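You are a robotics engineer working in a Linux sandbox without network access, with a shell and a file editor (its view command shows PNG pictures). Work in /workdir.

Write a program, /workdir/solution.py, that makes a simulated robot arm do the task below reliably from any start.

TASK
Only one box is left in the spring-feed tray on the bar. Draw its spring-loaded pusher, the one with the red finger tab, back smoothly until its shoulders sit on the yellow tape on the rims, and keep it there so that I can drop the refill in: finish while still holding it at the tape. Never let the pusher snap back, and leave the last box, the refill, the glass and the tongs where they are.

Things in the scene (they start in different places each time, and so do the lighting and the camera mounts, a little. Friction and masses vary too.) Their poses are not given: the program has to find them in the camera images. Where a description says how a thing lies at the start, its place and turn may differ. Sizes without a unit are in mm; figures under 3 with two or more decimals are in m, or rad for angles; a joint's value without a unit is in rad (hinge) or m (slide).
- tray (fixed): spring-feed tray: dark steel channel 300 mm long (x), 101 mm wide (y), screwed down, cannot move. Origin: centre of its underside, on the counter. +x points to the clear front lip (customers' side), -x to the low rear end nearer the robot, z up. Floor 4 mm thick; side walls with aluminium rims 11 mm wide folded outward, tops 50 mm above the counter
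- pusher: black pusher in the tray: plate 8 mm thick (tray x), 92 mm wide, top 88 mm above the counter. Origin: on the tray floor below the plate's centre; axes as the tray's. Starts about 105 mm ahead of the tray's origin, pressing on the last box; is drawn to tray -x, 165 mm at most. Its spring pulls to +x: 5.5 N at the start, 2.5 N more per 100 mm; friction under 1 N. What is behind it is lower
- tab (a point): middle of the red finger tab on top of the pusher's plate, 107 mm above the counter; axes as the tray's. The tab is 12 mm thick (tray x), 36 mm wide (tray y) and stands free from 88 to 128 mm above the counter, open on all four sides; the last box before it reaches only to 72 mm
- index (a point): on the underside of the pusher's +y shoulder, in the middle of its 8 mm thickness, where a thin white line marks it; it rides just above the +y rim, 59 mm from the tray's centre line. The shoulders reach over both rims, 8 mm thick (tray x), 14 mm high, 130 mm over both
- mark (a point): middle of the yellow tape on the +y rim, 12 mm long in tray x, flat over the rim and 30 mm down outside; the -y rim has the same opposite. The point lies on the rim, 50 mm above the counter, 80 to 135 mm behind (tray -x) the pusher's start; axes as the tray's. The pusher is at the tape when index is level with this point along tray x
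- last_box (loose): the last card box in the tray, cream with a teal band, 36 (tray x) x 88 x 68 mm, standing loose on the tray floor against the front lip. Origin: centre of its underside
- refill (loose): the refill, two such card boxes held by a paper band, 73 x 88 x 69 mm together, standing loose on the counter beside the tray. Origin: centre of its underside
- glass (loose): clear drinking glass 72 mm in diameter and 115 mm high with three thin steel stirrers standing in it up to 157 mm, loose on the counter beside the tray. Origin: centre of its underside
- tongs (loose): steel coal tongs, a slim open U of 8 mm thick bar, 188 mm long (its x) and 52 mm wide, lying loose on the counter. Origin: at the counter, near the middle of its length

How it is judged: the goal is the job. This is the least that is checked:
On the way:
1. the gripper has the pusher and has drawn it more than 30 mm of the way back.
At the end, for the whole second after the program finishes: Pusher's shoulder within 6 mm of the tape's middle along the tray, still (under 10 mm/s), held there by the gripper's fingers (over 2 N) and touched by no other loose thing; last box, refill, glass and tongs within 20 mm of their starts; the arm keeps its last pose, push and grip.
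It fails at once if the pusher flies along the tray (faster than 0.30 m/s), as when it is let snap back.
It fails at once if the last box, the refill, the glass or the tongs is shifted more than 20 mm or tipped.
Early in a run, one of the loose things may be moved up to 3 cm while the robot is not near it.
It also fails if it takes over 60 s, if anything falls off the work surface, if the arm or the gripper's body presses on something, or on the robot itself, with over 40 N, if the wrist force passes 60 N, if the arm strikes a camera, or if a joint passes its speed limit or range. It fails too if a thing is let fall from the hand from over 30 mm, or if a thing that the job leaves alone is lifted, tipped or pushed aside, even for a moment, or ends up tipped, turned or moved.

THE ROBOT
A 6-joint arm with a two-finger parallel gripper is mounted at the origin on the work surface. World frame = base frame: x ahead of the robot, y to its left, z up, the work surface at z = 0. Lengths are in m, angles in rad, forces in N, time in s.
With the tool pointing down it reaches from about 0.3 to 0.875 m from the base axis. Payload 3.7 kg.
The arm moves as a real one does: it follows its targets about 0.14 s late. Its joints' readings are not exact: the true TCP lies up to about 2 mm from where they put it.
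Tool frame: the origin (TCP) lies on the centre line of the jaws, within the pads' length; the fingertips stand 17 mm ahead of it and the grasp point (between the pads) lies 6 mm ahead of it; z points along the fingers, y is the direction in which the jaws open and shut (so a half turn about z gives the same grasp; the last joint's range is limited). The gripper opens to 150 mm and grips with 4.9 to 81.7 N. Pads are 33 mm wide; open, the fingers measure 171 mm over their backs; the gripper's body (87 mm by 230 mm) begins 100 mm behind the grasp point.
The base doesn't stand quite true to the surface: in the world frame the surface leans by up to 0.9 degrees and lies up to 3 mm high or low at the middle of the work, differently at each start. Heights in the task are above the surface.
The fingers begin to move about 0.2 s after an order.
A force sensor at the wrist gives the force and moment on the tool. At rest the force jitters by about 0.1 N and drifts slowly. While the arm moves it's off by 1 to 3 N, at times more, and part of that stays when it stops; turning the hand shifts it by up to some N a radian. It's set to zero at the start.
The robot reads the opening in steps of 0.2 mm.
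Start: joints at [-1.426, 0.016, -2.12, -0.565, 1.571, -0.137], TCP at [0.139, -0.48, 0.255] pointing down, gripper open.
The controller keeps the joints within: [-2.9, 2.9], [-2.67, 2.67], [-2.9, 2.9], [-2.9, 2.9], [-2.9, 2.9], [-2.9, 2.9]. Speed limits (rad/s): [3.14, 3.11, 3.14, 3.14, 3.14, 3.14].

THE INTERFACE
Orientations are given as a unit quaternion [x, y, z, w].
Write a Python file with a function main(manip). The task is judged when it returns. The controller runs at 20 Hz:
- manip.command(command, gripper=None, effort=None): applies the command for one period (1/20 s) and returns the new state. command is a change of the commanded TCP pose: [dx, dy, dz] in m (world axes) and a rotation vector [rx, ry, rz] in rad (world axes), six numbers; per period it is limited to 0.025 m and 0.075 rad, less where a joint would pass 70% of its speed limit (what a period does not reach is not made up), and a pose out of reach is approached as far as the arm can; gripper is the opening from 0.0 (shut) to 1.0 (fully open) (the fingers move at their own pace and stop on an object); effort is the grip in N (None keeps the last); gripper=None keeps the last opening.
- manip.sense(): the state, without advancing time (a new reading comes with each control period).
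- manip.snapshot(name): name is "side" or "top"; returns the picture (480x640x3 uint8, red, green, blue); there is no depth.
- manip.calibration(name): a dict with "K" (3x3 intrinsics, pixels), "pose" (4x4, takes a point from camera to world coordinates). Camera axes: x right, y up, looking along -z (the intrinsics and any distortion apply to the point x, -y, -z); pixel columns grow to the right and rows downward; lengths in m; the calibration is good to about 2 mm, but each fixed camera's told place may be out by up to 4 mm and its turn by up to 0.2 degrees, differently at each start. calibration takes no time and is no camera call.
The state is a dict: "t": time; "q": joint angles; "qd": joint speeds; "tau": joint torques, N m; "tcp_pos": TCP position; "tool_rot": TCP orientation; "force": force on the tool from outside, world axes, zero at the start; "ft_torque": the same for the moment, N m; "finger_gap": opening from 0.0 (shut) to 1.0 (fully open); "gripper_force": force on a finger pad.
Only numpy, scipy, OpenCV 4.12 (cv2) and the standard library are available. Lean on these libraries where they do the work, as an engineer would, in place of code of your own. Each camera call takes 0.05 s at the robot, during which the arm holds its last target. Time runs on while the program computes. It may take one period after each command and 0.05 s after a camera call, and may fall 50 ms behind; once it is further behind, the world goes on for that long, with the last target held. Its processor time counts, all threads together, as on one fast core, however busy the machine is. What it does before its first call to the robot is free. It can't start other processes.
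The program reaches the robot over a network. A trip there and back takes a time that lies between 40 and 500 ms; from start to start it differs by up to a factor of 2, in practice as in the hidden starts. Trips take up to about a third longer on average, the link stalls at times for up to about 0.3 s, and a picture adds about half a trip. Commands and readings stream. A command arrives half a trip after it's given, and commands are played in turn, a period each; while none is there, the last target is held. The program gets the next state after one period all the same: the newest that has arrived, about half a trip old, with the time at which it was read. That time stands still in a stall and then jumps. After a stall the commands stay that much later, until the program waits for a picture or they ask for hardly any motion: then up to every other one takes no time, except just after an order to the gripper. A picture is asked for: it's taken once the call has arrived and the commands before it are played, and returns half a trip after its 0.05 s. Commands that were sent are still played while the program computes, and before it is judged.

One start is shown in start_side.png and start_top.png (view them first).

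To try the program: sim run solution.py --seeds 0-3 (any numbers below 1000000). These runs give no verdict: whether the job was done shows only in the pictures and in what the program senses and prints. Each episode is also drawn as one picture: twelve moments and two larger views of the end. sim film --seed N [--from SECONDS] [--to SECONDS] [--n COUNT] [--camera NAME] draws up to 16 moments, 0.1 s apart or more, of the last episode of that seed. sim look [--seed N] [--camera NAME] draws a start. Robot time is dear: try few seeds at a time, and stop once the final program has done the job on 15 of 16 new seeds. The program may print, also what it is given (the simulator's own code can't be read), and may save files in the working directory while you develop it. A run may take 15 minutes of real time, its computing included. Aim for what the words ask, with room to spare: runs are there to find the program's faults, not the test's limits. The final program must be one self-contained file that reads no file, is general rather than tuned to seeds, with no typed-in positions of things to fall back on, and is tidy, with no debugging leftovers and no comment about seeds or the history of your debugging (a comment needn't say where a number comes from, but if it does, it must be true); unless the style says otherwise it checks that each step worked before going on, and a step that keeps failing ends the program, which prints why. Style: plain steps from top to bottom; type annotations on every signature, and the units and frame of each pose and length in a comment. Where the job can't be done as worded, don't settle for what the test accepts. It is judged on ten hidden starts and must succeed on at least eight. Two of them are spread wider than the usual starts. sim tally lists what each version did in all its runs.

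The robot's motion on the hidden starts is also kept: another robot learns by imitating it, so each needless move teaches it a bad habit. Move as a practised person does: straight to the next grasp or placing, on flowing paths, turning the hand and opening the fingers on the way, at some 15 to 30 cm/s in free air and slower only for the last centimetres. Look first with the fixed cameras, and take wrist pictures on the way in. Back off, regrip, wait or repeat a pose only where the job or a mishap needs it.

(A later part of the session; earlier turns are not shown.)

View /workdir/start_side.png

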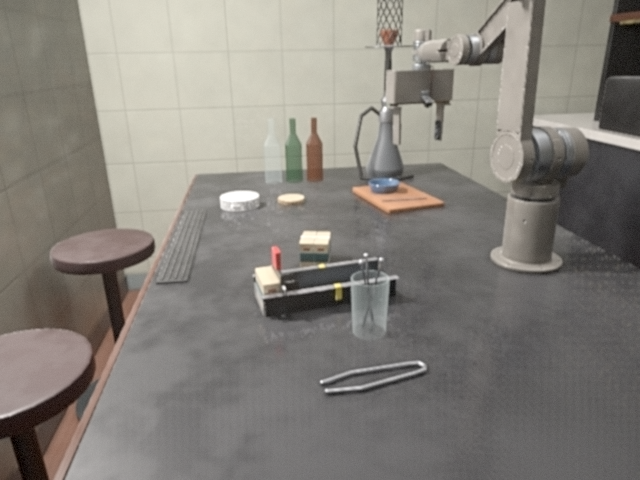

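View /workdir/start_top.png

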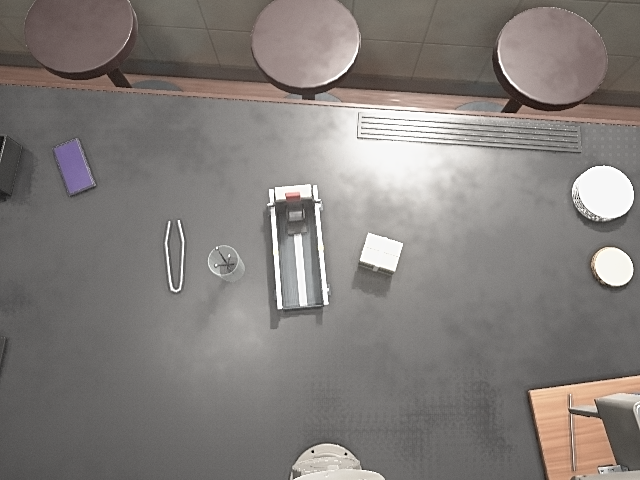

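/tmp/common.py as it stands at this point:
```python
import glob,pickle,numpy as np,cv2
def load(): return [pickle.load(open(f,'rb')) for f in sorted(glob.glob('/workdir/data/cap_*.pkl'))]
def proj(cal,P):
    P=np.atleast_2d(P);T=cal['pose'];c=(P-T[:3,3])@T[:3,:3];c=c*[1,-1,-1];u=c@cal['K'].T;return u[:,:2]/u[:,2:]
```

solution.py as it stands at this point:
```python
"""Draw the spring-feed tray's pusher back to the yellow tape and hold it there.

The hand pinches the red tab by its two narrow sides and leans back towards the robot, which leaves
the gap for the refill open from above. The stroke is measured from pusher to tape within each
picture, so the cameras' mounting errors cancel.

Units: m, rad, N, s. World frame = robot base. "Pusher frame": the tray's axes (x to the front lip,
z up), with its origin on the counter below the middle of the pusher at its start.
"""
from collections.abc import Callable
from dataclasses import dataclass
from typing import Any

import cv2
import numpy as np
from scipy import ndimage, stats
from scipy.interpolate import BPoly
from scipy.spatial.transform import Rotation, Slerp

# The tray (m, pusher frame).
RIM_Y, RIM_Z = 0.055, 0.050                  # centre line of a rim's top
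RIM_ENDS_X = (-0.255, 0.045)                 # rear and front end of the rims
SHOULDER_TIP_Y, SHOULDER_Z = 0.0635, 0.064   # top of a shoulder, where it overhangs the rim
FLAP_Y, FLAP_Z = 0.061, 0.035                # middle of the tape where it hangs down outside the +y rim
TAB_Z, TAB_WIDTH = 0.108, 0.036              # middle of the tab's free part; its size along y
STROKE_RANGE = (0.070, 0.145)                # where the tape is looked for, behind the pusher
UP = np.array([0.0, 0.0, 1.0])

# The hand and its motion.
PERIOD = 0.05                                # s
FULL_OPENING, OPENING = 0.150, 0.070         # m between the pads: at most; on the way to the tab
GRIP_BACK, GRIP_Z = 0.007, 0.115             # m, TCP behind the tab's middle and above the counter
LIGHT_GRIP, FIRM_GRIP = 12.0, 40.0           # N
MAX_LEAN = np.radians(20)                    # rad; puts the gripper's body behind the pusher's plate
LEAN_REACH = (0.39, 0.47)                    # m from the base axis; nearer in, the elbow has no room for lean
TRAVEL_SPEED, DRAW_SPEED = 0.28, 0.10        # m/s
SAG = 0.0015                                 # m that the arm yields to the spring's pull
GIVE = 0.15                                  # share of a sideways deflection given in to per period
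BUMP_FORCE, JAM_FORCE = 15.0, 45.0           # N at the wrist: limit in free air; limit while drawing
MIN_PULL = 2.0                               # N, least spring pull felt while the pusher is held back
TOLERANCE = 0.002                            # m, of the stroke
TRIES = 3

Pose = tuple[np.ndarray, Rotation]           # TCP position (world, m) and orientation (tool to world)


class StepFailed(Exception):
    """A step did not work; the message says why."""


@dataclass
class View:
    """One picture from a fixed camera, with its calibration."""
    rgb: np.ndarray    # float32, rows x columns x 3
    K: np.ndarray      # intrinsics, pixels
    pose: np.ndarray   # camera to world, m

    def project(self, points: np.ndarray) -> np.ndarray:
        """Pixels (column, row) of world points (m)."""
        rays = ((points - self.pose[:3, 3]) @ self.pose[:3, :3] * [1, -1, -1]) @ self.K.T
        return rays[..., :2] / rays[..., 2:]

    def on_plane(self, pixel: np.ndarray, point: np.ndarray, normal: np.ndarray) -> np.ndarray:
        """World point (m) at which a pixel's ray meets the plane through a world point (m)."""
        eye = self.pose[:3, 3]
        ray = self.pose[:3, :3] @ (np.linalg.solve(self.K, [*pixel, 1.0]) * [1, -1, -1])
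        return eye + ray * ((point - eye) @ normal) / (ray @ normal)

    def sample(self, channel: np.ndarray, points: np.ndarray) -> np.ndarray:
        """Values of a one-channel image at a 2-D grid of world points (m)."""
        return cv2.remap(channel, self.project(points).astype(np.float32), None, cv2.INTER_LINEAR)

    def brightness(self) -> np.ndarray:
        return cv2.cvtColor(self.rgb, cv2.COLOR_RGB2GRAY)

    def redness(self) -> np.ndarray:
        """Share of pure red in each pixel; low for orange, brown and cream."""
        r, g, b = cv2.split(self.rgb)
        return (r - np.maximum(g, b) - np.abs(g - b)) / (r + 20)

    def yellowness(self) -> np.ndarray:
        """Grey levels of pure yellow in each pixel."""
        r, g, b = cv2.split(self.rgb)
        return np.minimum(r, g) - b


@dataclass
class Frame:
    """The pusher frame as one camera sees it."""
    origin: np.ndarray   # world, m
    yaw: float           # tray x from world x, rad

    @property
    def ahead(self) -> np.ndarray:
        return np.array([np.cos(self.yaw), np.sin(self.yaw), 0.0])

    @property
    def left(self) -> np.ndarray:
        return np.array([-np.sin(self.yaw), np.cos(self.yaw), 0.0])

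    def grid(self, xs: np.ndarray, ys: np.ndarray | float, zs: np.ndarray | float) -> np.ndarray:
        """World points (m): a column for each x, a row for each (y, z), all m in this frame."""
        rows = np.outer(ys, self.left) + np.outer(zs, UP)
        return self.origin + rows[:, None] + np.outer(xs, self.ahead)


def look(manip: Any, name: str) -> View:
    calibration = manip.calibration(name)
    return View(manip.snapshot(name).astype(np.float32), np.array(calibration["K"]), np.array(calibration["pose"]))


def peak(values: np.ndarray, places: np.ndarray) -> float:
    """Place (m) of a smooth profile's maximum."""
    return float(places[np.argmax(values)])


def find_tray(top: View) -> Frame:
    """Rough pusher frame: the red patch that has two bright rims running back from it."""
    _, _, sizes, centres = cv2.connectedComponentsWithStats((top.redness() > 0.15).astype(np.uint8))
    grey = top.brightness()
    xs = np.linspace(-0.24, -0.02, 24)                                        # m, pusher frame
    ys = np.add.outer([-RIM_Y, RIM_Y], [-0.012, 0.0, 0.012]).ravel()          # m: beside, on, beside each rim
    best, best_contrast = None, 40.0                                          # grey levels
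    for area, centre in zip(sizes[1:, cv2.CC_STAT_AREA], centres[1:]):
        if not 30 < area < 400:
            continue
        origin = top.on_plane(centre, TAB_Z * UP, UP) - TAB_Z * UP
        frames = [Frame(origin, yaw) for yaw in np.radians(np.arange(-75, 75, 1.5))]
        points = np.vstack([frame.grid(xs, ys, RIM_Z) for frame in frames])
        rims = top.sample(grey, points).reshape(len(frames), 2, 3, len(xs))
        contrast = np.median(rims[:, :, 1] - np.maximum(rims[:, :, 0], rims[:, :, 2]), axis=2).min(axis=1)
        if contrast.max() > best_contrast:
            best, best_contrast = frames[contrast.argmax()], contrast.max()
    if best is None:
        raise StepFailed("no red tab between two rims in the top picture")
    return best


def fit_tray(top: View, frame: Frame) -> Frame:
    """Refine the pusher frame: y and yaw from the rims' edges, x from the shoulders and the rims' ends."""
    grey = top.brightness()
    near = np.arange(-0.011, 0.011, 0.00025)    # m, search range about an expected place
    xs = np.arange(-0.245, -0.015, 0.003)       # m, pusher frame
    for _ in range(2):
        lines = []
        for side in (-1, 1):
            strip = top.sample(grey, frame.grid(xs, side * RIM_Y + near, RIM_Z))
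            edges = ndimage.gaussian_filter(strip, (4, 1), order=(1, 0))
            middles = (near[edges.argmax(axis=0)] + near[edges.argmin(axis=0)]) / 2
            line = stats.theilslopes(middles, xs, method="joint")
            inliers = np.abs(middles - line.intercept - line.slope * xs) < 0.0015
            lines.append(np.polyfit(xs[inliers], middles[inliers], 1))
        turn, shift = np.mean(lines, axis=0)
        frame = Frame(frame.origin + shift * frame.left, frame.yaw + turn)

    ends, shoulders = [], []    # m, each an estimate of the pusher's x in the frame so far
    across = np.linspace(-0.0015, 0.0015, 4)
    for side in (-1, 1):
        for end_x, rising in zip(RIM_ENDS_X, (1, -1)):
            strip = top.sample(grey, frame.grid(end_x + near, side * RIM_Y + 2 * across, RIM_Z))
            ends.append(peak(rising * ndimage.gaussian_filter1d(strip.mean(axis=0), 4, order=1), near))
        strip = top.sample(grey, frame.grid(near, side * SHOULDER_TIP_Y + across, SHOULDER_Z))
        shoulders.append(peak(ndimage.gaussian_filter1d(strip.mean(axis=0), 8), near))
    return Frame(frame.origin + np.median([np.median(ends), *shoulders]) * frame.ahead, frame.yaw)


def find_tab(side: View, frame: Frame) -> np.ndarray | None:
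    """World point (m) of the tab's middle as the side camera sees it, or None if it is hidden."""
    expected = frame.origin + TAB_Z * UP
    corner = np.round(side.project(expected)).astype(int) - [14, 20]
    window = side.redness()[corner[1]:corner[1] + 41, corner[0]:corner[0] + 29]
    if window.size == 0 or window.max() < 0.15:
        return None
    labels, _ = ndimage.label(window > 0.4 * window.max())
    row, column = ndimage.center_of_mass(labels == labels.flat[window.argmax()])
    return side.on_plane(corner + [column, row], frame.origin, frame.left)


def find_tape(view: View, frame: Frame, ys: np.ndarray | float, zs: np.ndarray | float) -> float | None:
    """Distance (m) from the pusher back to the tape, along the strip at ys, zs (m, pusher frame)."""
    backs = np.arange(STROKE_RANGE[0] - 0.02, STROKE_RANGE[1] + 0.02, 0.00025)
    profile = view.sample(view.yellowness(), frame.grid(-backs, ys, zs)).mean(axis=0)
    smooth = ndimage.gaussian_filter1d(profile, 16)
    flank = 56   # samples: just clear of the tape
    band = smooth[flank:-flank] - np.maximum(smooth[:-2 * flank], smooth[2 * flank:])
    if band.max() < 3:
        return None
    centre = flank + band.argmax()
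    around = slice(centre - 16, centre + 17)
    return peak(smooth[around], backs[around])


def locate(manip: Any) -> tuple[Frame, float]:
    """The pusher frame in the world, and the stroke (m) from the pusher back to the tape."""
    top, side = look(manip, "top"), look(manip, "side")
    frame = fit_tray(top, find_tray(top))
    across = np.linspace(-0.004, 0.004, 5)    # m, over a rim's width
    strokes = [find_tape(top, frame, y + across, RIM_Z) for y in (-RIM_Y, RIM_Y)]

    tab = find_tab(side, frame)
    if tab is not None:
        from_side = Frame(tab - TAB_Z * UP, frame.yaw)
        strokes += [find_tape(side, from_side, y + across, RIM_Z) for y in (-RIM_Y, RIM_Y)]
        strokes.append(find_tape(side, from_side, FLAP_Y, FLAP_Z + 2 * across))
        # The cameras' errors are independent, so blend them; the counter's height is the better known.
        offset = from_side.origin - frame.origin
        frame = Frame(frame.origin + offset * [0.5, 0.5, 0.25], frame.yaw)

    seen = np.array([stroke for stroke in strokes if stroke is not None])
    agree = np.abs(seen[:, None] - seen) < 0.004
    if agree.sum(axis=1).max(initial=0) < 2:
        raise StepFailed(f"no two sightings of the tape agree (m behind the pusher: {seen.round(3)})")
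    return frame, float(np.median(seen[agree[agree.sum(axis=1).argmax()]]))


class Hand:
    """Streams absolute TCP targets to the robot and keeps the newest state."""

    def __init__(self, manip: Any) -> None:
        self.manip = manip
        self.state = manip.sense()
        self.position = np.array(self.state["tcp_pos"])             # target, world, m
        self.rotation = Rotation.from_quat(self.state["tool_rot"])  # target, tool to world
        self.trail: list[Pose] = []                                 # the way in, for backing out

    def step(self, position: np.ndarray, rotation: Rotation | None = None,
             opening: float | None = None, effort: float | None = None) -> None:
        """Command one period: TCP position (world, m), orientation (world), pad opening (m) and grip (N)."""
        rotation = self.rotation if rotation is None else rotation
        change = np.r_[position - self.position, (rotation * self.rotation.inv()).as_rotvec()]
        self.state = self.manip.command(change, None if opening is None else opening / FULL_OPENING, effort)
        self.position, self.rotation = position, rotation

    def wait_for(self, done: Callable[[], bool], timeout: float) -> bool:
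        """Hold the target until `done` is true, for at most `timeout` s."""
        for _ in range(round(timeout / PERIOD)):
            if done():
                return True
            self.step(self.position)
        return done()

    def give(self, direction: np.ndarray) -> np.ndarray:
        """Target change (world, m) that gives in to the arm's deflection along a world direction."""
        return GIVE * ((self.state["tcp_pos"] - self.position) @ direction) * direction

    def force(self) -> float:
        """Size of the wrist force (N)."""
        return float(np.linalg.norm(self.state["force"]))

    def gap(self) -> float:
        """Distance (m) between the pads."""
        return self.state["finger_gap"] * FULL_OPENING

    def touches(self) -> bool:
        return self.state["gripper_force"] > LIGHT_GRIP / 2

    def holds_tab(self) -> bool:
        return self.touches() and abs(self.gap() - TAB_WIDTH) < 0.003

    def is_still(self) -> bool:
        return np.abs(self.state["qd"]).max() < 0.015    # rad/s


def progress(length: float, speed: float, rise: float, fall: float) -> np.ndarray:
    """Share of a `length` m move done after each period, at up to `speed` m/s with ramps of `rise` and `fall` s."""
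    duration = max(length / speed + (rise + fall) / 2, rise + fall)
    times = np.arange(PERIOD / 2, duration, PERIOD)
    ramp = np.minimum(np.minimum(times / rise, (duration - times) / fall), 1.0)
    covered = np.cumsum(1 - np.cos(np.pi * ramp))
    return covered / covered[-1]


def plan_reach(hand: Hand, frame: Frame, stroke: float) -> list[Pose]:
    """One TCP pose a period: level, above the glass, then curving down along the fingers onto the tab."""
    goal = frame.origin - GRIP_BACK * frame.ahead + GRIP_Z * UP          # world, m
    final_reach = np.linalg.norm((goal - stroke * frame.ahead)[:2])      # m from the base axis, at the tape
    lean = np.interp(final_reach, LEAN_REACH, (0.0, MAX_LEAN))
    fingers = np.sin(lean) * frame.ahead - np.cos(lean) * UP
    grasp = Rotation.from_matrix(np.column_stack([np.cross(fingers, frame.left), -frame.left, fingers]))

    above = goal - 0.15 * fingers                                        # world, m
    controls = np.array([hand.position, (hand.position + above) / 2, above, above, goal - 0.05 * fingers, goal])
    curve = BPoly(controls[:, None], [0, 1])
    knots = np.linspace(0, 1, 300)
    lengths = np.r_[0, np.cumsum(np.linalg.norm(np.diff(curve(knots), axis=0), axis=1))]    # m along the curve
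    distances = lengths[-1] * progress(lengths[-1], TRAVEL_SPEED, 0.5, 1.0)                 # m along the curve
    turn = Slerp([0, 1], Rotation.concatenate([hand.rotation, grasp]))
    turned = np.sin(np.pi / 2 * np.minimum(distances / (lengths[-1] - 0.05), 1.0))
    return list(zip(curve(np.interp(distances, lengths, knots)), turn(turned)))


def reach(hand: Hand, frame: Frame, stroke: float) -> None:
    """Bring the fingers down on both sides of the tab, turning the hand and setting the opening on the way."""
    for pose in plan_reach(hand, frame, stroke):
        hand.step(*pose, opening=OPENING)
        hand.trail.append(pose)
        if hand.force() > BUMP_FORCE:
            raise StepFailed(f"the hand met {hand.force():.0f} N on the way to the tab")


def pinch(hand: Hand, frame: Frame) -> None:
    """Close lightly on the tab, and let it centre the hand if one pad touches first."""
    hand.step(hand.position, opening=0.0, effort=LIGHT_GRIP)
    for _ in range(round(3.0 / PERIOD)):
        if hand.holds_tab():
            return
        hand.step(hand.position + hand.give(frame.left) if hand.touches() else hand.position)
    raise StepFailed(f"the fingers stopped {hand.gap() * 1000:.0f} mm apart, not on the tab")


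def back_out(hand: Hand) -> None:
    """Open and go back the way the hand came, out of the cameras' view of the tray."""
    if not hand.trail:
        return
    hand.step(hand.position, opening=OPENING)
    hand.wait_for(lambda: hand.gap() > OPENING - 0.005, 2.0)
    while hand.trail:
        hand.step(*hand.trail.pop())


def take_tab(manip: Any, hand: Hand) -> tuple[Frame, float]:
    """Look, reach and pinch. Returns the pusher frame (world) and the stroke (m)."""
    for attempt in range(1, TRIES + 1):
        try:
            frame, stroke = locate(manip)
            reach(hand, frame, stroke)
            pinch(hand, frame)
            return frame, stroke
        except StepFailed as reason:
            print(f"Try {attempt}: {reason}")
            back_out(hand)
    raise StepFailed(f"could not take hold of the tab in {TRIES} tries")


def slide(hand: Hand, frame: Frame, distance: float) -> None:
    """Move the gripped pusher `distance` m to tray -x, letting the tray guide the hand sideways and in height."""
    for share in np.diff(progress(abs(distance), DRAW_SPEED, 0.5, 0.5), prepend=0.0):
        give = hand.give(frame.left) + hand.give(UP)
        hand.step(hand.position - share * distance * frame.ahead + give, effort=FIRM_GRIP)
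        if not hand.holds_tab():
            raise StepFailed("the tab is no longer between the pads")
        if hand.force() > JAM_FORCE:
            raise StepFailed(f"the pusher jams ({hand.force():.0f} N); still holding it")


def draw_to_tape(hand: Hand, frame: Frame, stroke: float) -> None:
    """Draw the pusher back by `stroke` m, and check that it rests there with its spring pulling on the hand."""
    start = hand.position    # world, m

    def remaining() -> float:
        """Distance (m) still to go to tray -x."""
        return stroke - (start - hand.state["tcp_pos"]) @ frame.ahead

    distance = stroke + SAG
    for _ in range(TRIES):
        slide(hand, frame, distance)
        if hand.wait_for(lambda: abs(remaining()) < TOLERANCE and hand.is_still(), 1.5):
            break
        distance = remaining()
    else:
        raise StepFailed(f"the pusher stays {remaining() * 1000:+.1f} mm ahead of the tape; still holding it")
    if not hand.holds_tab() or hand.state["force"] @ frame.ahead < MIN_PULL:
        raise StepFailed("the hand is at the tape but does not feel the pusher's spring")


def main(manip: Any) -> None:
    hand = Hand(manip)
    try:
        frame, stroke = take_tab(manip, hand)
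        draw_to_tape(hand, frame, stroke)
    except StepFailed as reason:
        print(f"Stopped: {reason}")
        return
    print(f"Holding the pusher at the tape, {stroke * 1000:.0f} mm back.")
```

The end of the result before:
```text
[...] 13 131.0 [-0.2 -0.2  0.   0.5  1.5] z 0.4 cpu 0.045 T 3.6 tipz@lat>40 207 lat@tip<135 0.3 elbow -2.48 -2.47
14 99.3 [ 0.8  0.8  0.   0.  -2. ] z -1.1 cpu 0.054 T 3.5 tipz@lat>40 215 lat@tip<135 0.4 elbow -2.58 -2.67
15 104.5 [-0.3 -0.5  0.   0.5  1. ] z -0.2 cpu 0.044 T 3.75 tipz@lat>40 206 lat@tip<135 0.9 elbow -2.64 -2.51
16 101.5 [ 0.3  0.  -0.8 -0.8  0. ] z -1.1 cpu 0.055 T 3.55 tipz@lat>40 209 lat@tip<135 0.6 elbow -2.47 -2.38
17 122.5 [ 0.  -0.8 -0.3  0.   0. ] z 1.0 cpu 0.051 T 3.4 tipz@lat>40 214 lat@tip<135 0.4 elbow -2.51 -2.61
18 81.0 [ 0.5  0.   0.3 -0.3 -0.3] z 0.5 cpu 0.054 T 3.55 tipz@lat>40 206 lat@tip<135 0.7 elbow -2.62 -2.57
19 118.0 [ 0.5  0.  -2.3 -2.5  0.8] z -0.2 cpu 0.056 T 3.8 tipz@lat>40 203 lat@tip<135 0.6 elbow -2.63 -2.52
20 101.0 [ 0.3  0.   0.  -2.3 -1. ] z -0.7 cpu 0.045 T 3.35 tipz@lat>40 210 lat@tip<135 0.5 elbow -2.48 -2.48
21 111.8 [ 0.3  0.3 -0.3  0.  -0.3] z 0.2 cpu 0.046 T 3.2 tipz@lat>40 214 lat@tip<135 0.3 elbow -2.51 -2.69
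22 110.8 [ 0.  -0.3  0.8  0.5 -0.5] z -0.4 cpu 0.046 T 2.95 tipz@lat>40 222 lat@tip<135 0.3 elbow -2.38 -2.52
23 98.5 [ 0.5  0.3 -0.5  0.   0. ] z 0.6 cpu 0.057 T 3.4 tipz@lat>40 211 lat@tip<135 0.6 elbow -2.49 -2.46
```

```bash
cd /workdir; cat > logged.py <<'E'
import pickle,time
exec(open('/workdir/solution.py').read())
_main=main
class Spy:
    def __init__(s,m): s.m=m; s.log=[]; s.im={}
    def __getattr__(s,n): return getattr(s.m,n)
    def command(s,c,g=None,e=None):
        r=s.m.command(c,g,e); s.log.append((np.array(c),g,e,r)); return r
    def snapshot(s,n):
        s.im[n]=s.m.snapshot(n); return s.im[n]
def main(manip):
    s=Spy(manip); st=manip.sense(); _main(s)
    for _ in range(10): last=manip.command(np.zeros(6))
    d=dict(log=s.log,state=st,last=last,**s.im)
    for n in ('side','top'): d[n+'_cal']=manip.calibration(n); d[n+'_end']=manip.snapshot(n)
    pickle.dump(d,open(f'/workdir/data/run_{time.time_ns()}.pkl','wb'))
E
sim run logged.py --seeds 30-33
cat > /tmp/ev.py <<'E'
import sys;sys.path.insert(0,'/workdir')
from common import *
import solution as S
np.set_printoptions(precision=1,suppress=True,linewidth=200)
class M:
    def __init__(s,d):s.d=d
    def snapshot(s,n):return s.d[n]
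    def calibration(s,n):return s.d[n+'_cal']
tiles=[]
for i,fn in enumerate(sorted(glob.glob('/workdir/data/run_*'))[-int(sys.argv[1]):]):
    d=pickle.load(open(fn,'rb'));f,st=S.locate(M(d));A=np.array([f.ahead,f.left,S.UP]);L=d['log']
    F=np.array([l[3]['force'] for l in L])@A.T;P=(np.array([l[3]['tcp_pos'] for l in L])-f.origin)@A.T;T=np.array([l[3]['t'] for l in L])
    kc=[k for k,l in enumerate(L) if l[1]==0.0][-1];kd=[k for k,l in enumerate(L) if l[2]==S.FIRM_GRIP]
    v=np.diff(P[kd[0]:,0])/np.maximum(np.diff(T[kd[0]:]),1e-3)
    e=(d['last']['tcp_pos']-f.origin)@f.ahead+S.GRIP_BACK+st
    print(i,'stroke',round(st*1e3,1),'err',round(e*1e3,1),'periods',kc,kd[0]-kc,len(kd),len(L)-kd[-1],'Fmax',np.abs(F).max(0),'Fend',F[-1],'yz',P[-1,1:]*1e3,'vmax',round(-v.min(),2),'grip',round(L[-1][3]['gripper_force']),'q3',round(min(l[3]['q'][2] for l in L),2))
    side=S.look(M(d),'side');tab=S.find_tab(side,f);g=S.Frame(tab-S.TAB_Z*S.UP,f.yaw)
    row=[]
    for key,x0 in (('side',0),('side_end',-st)):
        xs=x0+np.arange(.03,-.03,-.00025);zs=np.arange(.135,.015,-.00025)
        G=g.grid(xs,np.full(len(zs),.061),zs);t=cv2.remap(d[key],side.project(G).astype(np.float32),None,cv2.INTER_CUBIC)[...,::-1]
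        t=np.clip(t*(220/np.percentile(t,99)),0,255).astype(np.uint8)
        for x in (96,120,144): t[:150:2,x]=(0,255,0);t[440::2,x]=(0,255,0)
        row.append(t)
    t=np.hstack(row);cv2.putText(t,str(i),(5,20),0,.7,(0,255,255),2);tiles.append(t)
while len(tiles)%4: tiles.append(tiles[0]*0)
cv2.imwrite('/tmp/a.png',np.vstack([np.hstack(tiles[k:k+4]) for k in range(0,len(tiles),4)]))
E
cd /tmp; python3 ev.py 4
```

View /tmp/a.png

```text
seed 30: ran (8.91 s)
  peaks (forces smoothed over 0.04 s; joint_speed as a share of its limit): {'wrist_N': 17.23, 'joint_speed': 0.3}
  printed:
    Holding the pusher at the tape, 91 mm back.
seed 31: ran (4.18 s)
  peaks (forces smoothed over 0.04 s; joint_speed as a share of its limit): {'wrist_N': 0.03, 'joint_speed': 0.0}
  printed:
    Try 1: no red tab between two rims in the top picture
    Try 2: no red tab between two rims in the top picture
    Try 3: no red tab between two rims in the top picture
    Stopped: could not take hold of the tab in 3 tries
seed 32: ran (8.95 s)
  peaks (forces smoothed over 0.04 s; joint_speed as a share of its limit): {'wrist_N': 18.35, 'joint_speed': 0.29}
  printed:
    Holding the pusher at the tape, 97 mm back.
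seed 33: ran (9.48 s)
  peaks (forces smoothed over 0.04 s; joint_speed as a share of its limit): {'wrist_N': 9.75, 'joint_speed': 0.25}
  printed:
    Holding the pusher at the tape, 103 mm back.
seed 30 drawn, picture: /workdir/pics/film_30_30.png
seed 31 drawn, picture: /workdir/pics/film_30_31.png
seed 32 drawn, picture: /workdir/pics/film_30_32.png
seed 33 drawn, picture: /workdir/pics/film_30_33.png
4 run
Traceback (most recent call last):
  File "/tmp/ev.py", line 11, in <module>
    d=pickle.load(open(fn,'rb'));f,st=S.locate(M(d));A=np.array([f.ahead,f.left,S.UP]);L=d['log']
                                      ~~~~~~~~^^^^^^
  File "/workdir/solution.py", line 196, in locate
    frame = fit_tray(top, find_tray(top))
                          ~~~~~~~~~^^^^^
  File "/workdir/solution.py", line 135, in find_tray
    raise StepFailed("no red tab between two rims in the top picture")
solution.StepFailed: no red tab between two rims in the top picture
```

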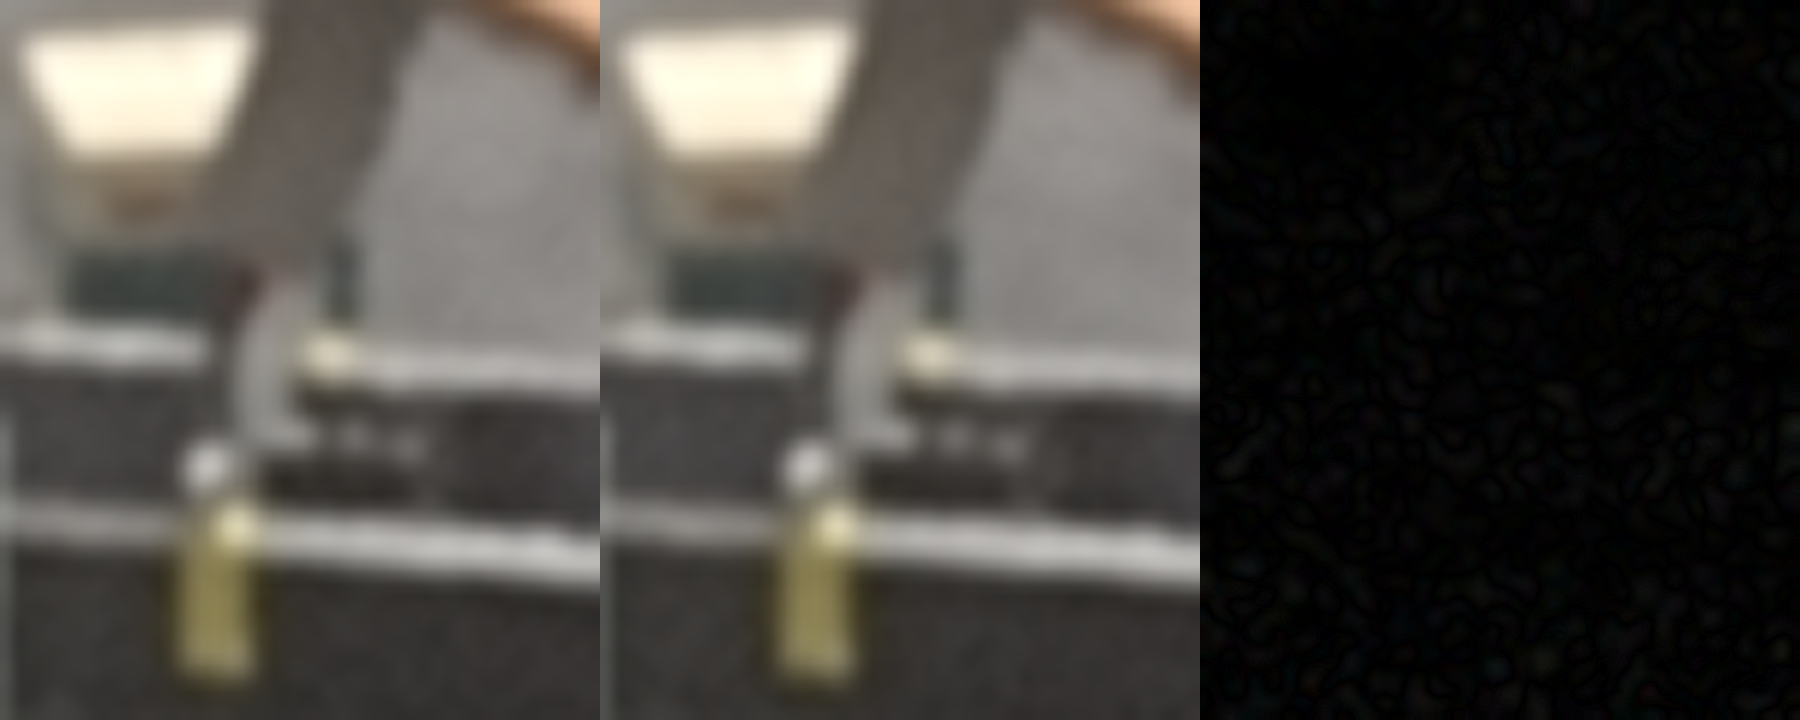

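```bash
cd /tmp; python3 -c "
import sys;sys.path.insert(0,'/workdir')
from common import *
import solution as S,shutil
for fn in sorted(glob.glob('/workdir/data/run_*')):
    d=pickle.load(open(fn,'rb'))
    if len(d['log'])==0:
        shutil.move(fn,'/workdir/data/cap_9_31.pkl');break
v=S.View(d['top'].astype(np.float32),d['top_cal']['K'],d['top_cal']['pose']);r=v.redness()
cv2.imwrite('a.png',np.vstack([np.hstack([d['top'][...,::-1],d['side'][...,::-1]]),np.hstack([cv2.cvtColor(np.clip(r*800,0,255).astype(np.uint8),8),cv2.resize(d['top'][140:340,190:457,::-1],(640,480),interpolation=2)])]))"
```

View /tmp/a.png

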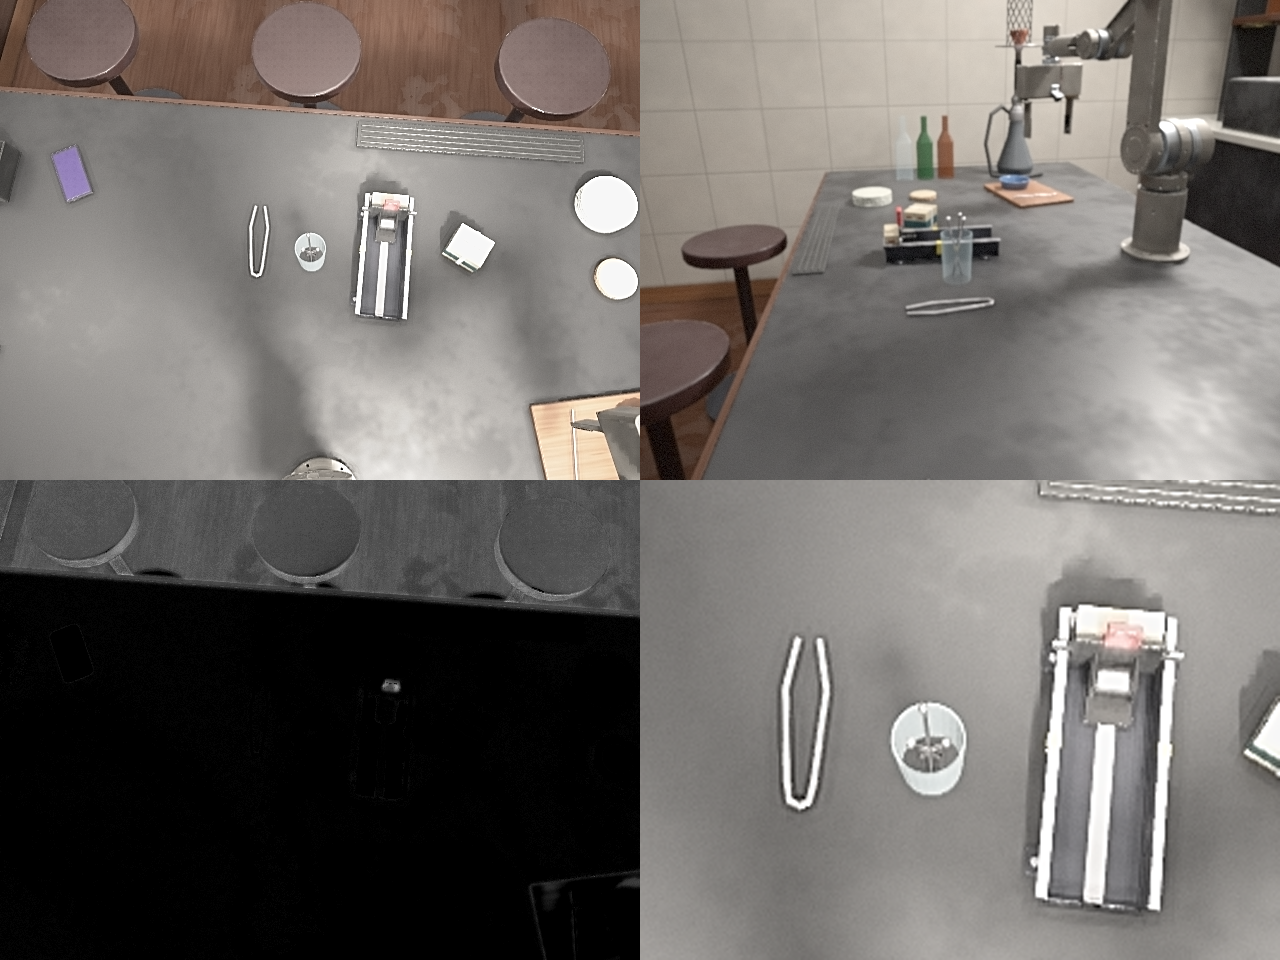

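```bash
cd /workdir; python3 - <<'E'
s=open('solution.py').read()
a=s.index('def find_tray');b=s.index('def fit_tray')
s=s[:a]+'''def red_spots(top: View, count: int) -> np.ndarray:
    """Pixels (column, row) of the tab-sized spots that are most clearly redder than their surroundings."""
    redness = np.maximum(top.redness(), 0)
    spots = cv2.GaussianBlur(redness, (0, 0), 3) - cv2.GaussianBlur(redness, (0, 0), 7)
    rows, columns = np.nonzero((spots == cv2.dilate(spots, np.ones((15, 15)))) & (spots > 0))
    return np.column_stack([columns, rows])[np.argsort(-spots[rows, columns])[:count]]


def find_tray(top: View) -> Frame:
    """Rough pusher frame: the red spot that has two bright rims running back from it towards the robot."""
    grey = top.brightness()
    xs = np.linspace(-0.24, -0.02, 16)                                  # m, pusher frame
    shifts = np.array([-0.005, 0.0, 0.005])                             # m, of the tray's centre line from the spot
    ys = np.add.outer(shifts, np.add.outer([-RIM_Y, RIM_Y], [-0.012, 0.0, 0.012]))    # m: beside, on, beside a rim
    yaws = np.radians(np.arange(-75, 75, 1.5))
    fan = np.vstack([Frame(np.zeros(3), yaw).grid(xs, ys.ravel(), RIM_Z) for yaw in yaws])
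    best, best_contrast = None, 40.0                                    # grey levels
    for spot in red_spots(top, 10):
        origin = top.on_plane(spot, TAB_Z * UP, UP) - TAB_Z * UP
        rims = top.sample(grey, origin + fan).reshape(len(yaws), *ys.shape, len(xs))
        ridge = rims[..., 1, :] - (rims[..., 0, :] + rims[..., 2, :]) / 2
        contrast = np.sort(ridge)[..., len(xs) // 4].min(axis=-1)       # lower quartile along the fainter rim
        turn, shift = np.unravel_index(contrast.argmax(), contrast.shape)
        if contrast.max() > best_contrast:
            left = Frame(origin, yaws[turn]).left
            best, best_contrast = Frame(origin + shifts[shift] * left, yaws[turn]), contrast.max()
    if best is None:
        raise StepFailed("no red tab between two rims in the top picture")
    return best


'''+s[b:]
open('solution.py','w').write(s)
E
cat > /tmp/aug.py <<'E'
import sys,time;sys.path.insert(0,'/workdir')
from common import *
import solution as S
np.set_printoptions(precision=1,suppress=True,linewidth=200)
class M:
    def __init__(s,d):s.d=d
    def snapshot(s,n):return s.d[n]
    def calibration(s,n):return s.d[n+'_cal']
ft=S.find_tape;rec=[]
def w(*a):
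    r=ft(*a);rec.append(np.nan if r is None else r);return r
S.find_tape=w
D=load()+[pickle.load(open(f,'rb')) for f in sorted(glob.glob('/workdir/data/run_*'))]
rng=np.random.default_rng(0)
def aug(im,g,n): return np.clip(im*np.array(g)+rng.normal(0,n,im.shape),0,255).astype(np.uint8)
for i,d in enumerate(D):
    rec.clear();t=time.process_time();f,st=S.locate(M(d));t=time.process_time()-t;base=(np.array(rec)-st)*1e3;o=[]
    top=S.look(M(d),'top');sp=S.red_spots(top,10);rank=np.linalg.norm(sp-top.project(f.origin+.108*S.UP),axis=1).argmin()
    for gt,gs,n in ((1.2,1,1),(1.45,1.5,1),(.5,.5,3),([1.08,1,.9],[1.08,1,.9],2),([.92,1,1.1],[.92,1,1.1],2)):
        e=dict(d,top=aug(d['top'],gt,n),side=aug(d['side'],gs,n))
        try: g,s2=S.locate(M(e));o.append(f'{(s2-st)*1e3:+.1f}/{np.linalg.norm(g.origin-f.origin)*1e3:.1f}/{np.degrees(g.yaw-f.yaw):+.1f}')
        except Exception as x:o.append(type(x).__name__+str(x)[:12])
    print(i,round(st*1e3,1),base,'rank',rank,round(t,3),*o)
E
cd /tmp; python3 aug.py; python3 ev.py 3
```

View /tmp/a.png

```text
0 117.3 [-1.3 -1.3  1.   2.3  0. ] rank 0 0.053 +1.0/0.1/-0.0 StepFailedno red tab b +0.9/0.4/-0.0 +0.3/0.1/+0.0 +1.0/0.3/+0.0
1 90.3 [ 0.   0.  -0.8 -0.8  0.3] rank 0 0.035 -0.8/0.0/-0.0 +3.9/0.9/-0.0 -0.5/0.3/-0.0 +0.0/0.1/-0.0 -0.3/0.4/-0.0
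2 101.5 [ 0.5  0.3 -0.3 -0.3  0. ] rank 0 0.031 -0.3/0.1/+0.0 -9.6/1.1/+0.0 +0.5/0.4/+0.0 +0.5/0.2/-0.0 +0.3/0.6/+0.0
3 132.0 [-1.2 -1.2  0.   0.5  1.3] rank 0 0.035 +0.5/0.2/+0.0 +9.3/0.4/+0.0 +0.3/0.3/+0.0 +0.0/0.1/+0.0 +0.8/1.1/-0.0
4 129.0 [ 0.5 -0.5  0.   0.5 -0.5] rank 0 0.032 +0.3/0.1/-0.0 +8.9/0.1/+0.0 +1.8/1.1/-0.0 -0.2/0.1/+0.0 +0.8/1.3/-0.0
5 100.8 [ 0.3  0.5 -0.3 -0.5  0. ] rank 0 0.037 +0.0/0.1/-0.0 StepFailedno two sight +0.3/0.2/+0.0 +0.3/0.1/-0.0 +0.8/0.8/-0.0
6 80.0 [ 0.   0.   0.3 -0.5  0.3] rank 0 0.031 +0.3/0.8/-0.0 -1.1/0.7/-0.0 +0.8/0.6/-0.0 +0.3/0.2/+0.0 +0.8/0.8/+0.0
7 118.5 [ 1.5  0.8  0.   0.  -0.3] rank 0 0.034 -0.3/0.1/-0.0 +2.0/2.3/-0.0 +0.3/0.3/+0.0 -0.3/0.3/+0.0 +0.3/0.5/-0.0
8 87.8 [-1.3 -1.3  0.3  0.3  0. ] rank 0 0.031 +0.3/0.1/+0.0 -0.5/0.7/+0.0 -1.0/0.5/+0.0 -0.5/0.3/-0.0 +0.4/0.6/-0.0
9 95.8 [-0.8  0.   0.   0.5 -0.3] rank 0 0.036 +0.0/0.1/+0.0 -1.1/0.9/+0.0 +0.0/0.2/+0.0 +0.0/0.1/+0.0 +0.5/0.7/+0.0
10 106.0 [-0.3 -0.5  0.   0.5  2.3] rank 0 0.033 +0.5/0.1/-0.0 +3.0/1.5/-0.0 +0.8/0.4/-0.0 -0.3/0.1/-0.0 +3.0/1.0/+0.0
11 126.5 [-0.5  0.   0.   0.3  0. ] rank 0 0.038 -0.4/0.5/-0.0 StepFailedno two sight -0.2/0.1/-0.0 -0.2/0.1/-0.0 +0.3/0.8/-0.0
12 114.3 [2.3 1.8 0.  0.  0. ] rank 0 0.033 +0.0/0.3/+0.0 +0.3/0.7/+0.0 +1.8/1.0/-0.0 +0.3/0.2/-0.0 +1.0/0.5/+0.0
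13 131.0 [-0.2 -0.2  0.   0.5  1.5] rank 0 0.039 +0.5/0.2/+0.0 +0.5/0.3/+0.1 +0.3/0.6/+0.0 +0.0/0.0/+0.0 +0.3/0.8/+0.0
14 99.3 [ 0.8  0.8  0.   0.  -2. ] rank 0 0.035 -0.3/0.2/+0.0 -5.3/3.0/-0.0 +0.0/0.1/-0.0 +0.3/0.1/+0.0 +0.0/0.2/-0.0
15 104.5 [-0.3 -0.5  0.   0.8  1. ] rank 0 0.038 +0.8/0.1/-0.0 +0.5/1.0/-0.0 +1.3/0.4/-0.0 -0.3/0.1/+0.0 +0.4/0.7/+0.0
16 101.5 [ 0.   0.3 -0.8 -0.8  0.3] rank 0 0.034 -0.3/0.1/+0.0 -0.5/0.2/+0.0 +0.3/0.4/-0.0 -0.3/0.1/-0.0 -0.5/0.2/-0.0
17 122.5 [ 0.  -0.8 -0.3  0.   0. ] rank 0 0.039 +0.0/0.2/-0.0 +10.6/1.2/+0.0 +0.0/0.5/-0.0 +0.0/0.3/-0.0 +1.5/1.1/-0.0
18 81.0 [ 0.5  0.   0.3 -0.3 -0.3] rank 0 0.034 +0.0/0.4/-0.0 StepFailedno red tab b +0.3/0.1/+0.0 +0.0/0.2/+0.0 +1.8/1.4/-0.0
19 118.0 [ 0.5  0.  -2.3 -2.5  0.8] rank 0 0.041 -0.4/0.3/+0.0 -1.8/0.1/-0.0 +0.3/0.3/-0.0 -0.5/0.5/-0.0 -0.1/0.6/-0.0
20 101.0 [ 0.5  0.   0.  -2.  -1. ] rank 0 0.032 -2.3/0.3/+0.0 StepFailedno two sight +0.0/0.1/+0.0 -0.1/0.3/+0.0 +0.3/0.7/+0.0
21 111.8 [ 0.3  0.3 -0.3  0.  -0.3] rank 0 0.039 +0.3/0.2/+0.0 -0.3/0.5/-0.0 +0.5/1.3/+0.0 -0.3/0.2/+0.0 +0.8/0.8/-0.0
22 110.8 [ 0.  -0.3  0.8  0.5 -0.5] rank 0 0.035 +0.8/0.1/-0.0 -8.0/0.8/+0.0 +0.8/0.4/-0.0 +0.3/0.2/+0.0 +0.8/0.2/+0.0
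23 98.5 [ 0.5  0.3 -0.5  0.   0. ] rank 0 0.042 -0.3/0.1/-0.0 -0.8/1.0/+0.0 +0.3/0.4/+0.0 -0.3/0.2/+0.0 +0.8/0.7/+0.0
24 96.5 [ 0.3  2.   0.  -0.5 -2. ] rank 0 0.034 -0.8/0.5/-0.0 StepFailedno red tab b -1.0/0.6/+0.0 -0.3/0.1/+0.0 StepFailedno red tab b
25 96.8 [ 1.3  0.8 -0.5  0.   0. ] rank 0 0.042 -0.5/0.2/+0.0 StepFailedno two sight -1.0/1.0/-0.0 -0.3/0.2/+0.0 +0.8/1.0/-0.0
26 91.0 [ 0.   1.3  0.   0.5 -0.5] rank 0 0.031 -0.3/0.3/-0.0 -1.5/0.5/+0.0 +1.0/0.8/-0.0 +0.0/0.1/-0.0 +1.0/0.4/-0.0
27 103.0 [-1.8 -1.8  0.   0.5  1. ] rank 0 0.043 +0.8/0.1/-0.0 +1.8/2.1/-0.0 +0.0/0.3/-0.0 +0.0/0.1/+0.0 +1.5/0.8/-0.0
0 stroke 96.8 err -0.8 periods 64 13 30 8 Fmax [ 9.  24.7  7.5] Fend [ 9.   3.7 -7.5] yz [ -5.5 115.1] vmax 0.1 grip 40 q3 -2.71
1 stroke 91.0 err -0.7 periods 62 14 29 8 Fmax [13.6 22.4 14.2] Fend [  8.6  -5.  -13.7] yz [  3.3 115.1] vmax 0.1 grip 40 q3 -2.73
2 stroke 103.0 err 0.5 periods 73 14 31 8 Fmax [8.6 5.8 3.1] Fend [ 8.4  4.2 -1.5] yz [ -0.  116.8] vmax 0.1 grip 40 q3 -2.55
```

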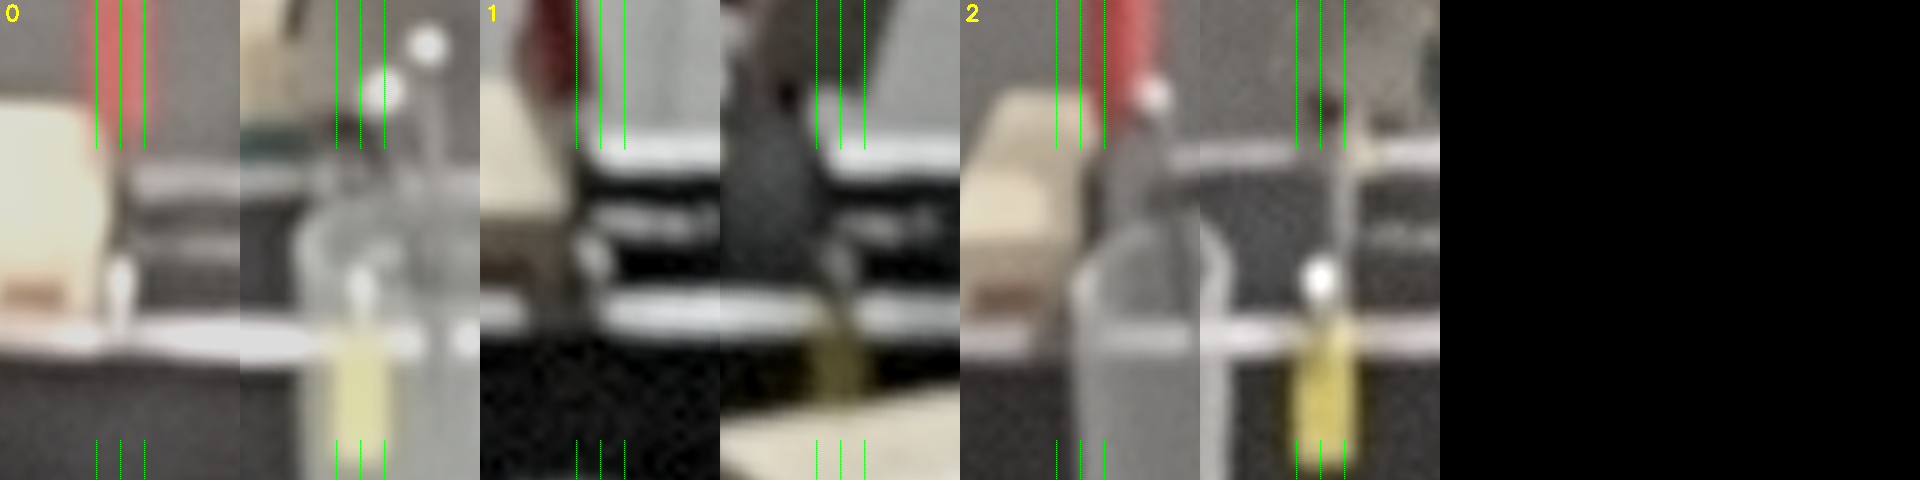

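```bash
cd /tmp; cat > dbg.py <<'E'
exec(open('aug.py').read().split('for i,d in enumerate(D)')[0])
for n in('top','side'):
    m=np.array([np.median(d[n][200:400:4,150:500:4].reshape(-1,3),0) for d in D]);print(n,m[:,1].min(),m[:,1].max(),np.round((m/m[:,1:2]).min(0)*100),np.round((m/m[:,1:2]).max(0)*100))
for i in (1,2,3,4,5,11,14,17,20,22):
    d=D[i];f,st=S.locate(M(d));rec.clear()
    e=dict(d,top=aug(d['top'],1.45,1),side=aug(d['side'],1.5,1))
    try:S.locate(M(e))
    except Exception:pass
    print(i,(np.array(rec)-st)*1e3)
E
python3 dbg.py
```

```text
top 103.0 149.0 [102. 100.  96.] [104. 100.  99.]
side 42.0 158.0 [ 99. 100.  97.] [103. 100. 100.]
1 [ nan  nan -3.   3.   4.3]
2 [  nan   nan  -8.8 -10.5  -9.8]
3 [ nan  nan 10.3  0.   8. ]
4 [  nan   nan  10.8   7.8 -11.5]
5 [ nan  nan  6.8 -4.5  0. ]
11 [nan nan 10. -3.  1.]
14 [ nan  nan -4.5 -5.3 -6.3]
17 [ nan  nan -0.8 11.   9.3]
20 [  nan   nan  -2.8 -14.8  51. ]
22 [ nan  nan  1.8 -7.5 -8.3]
```

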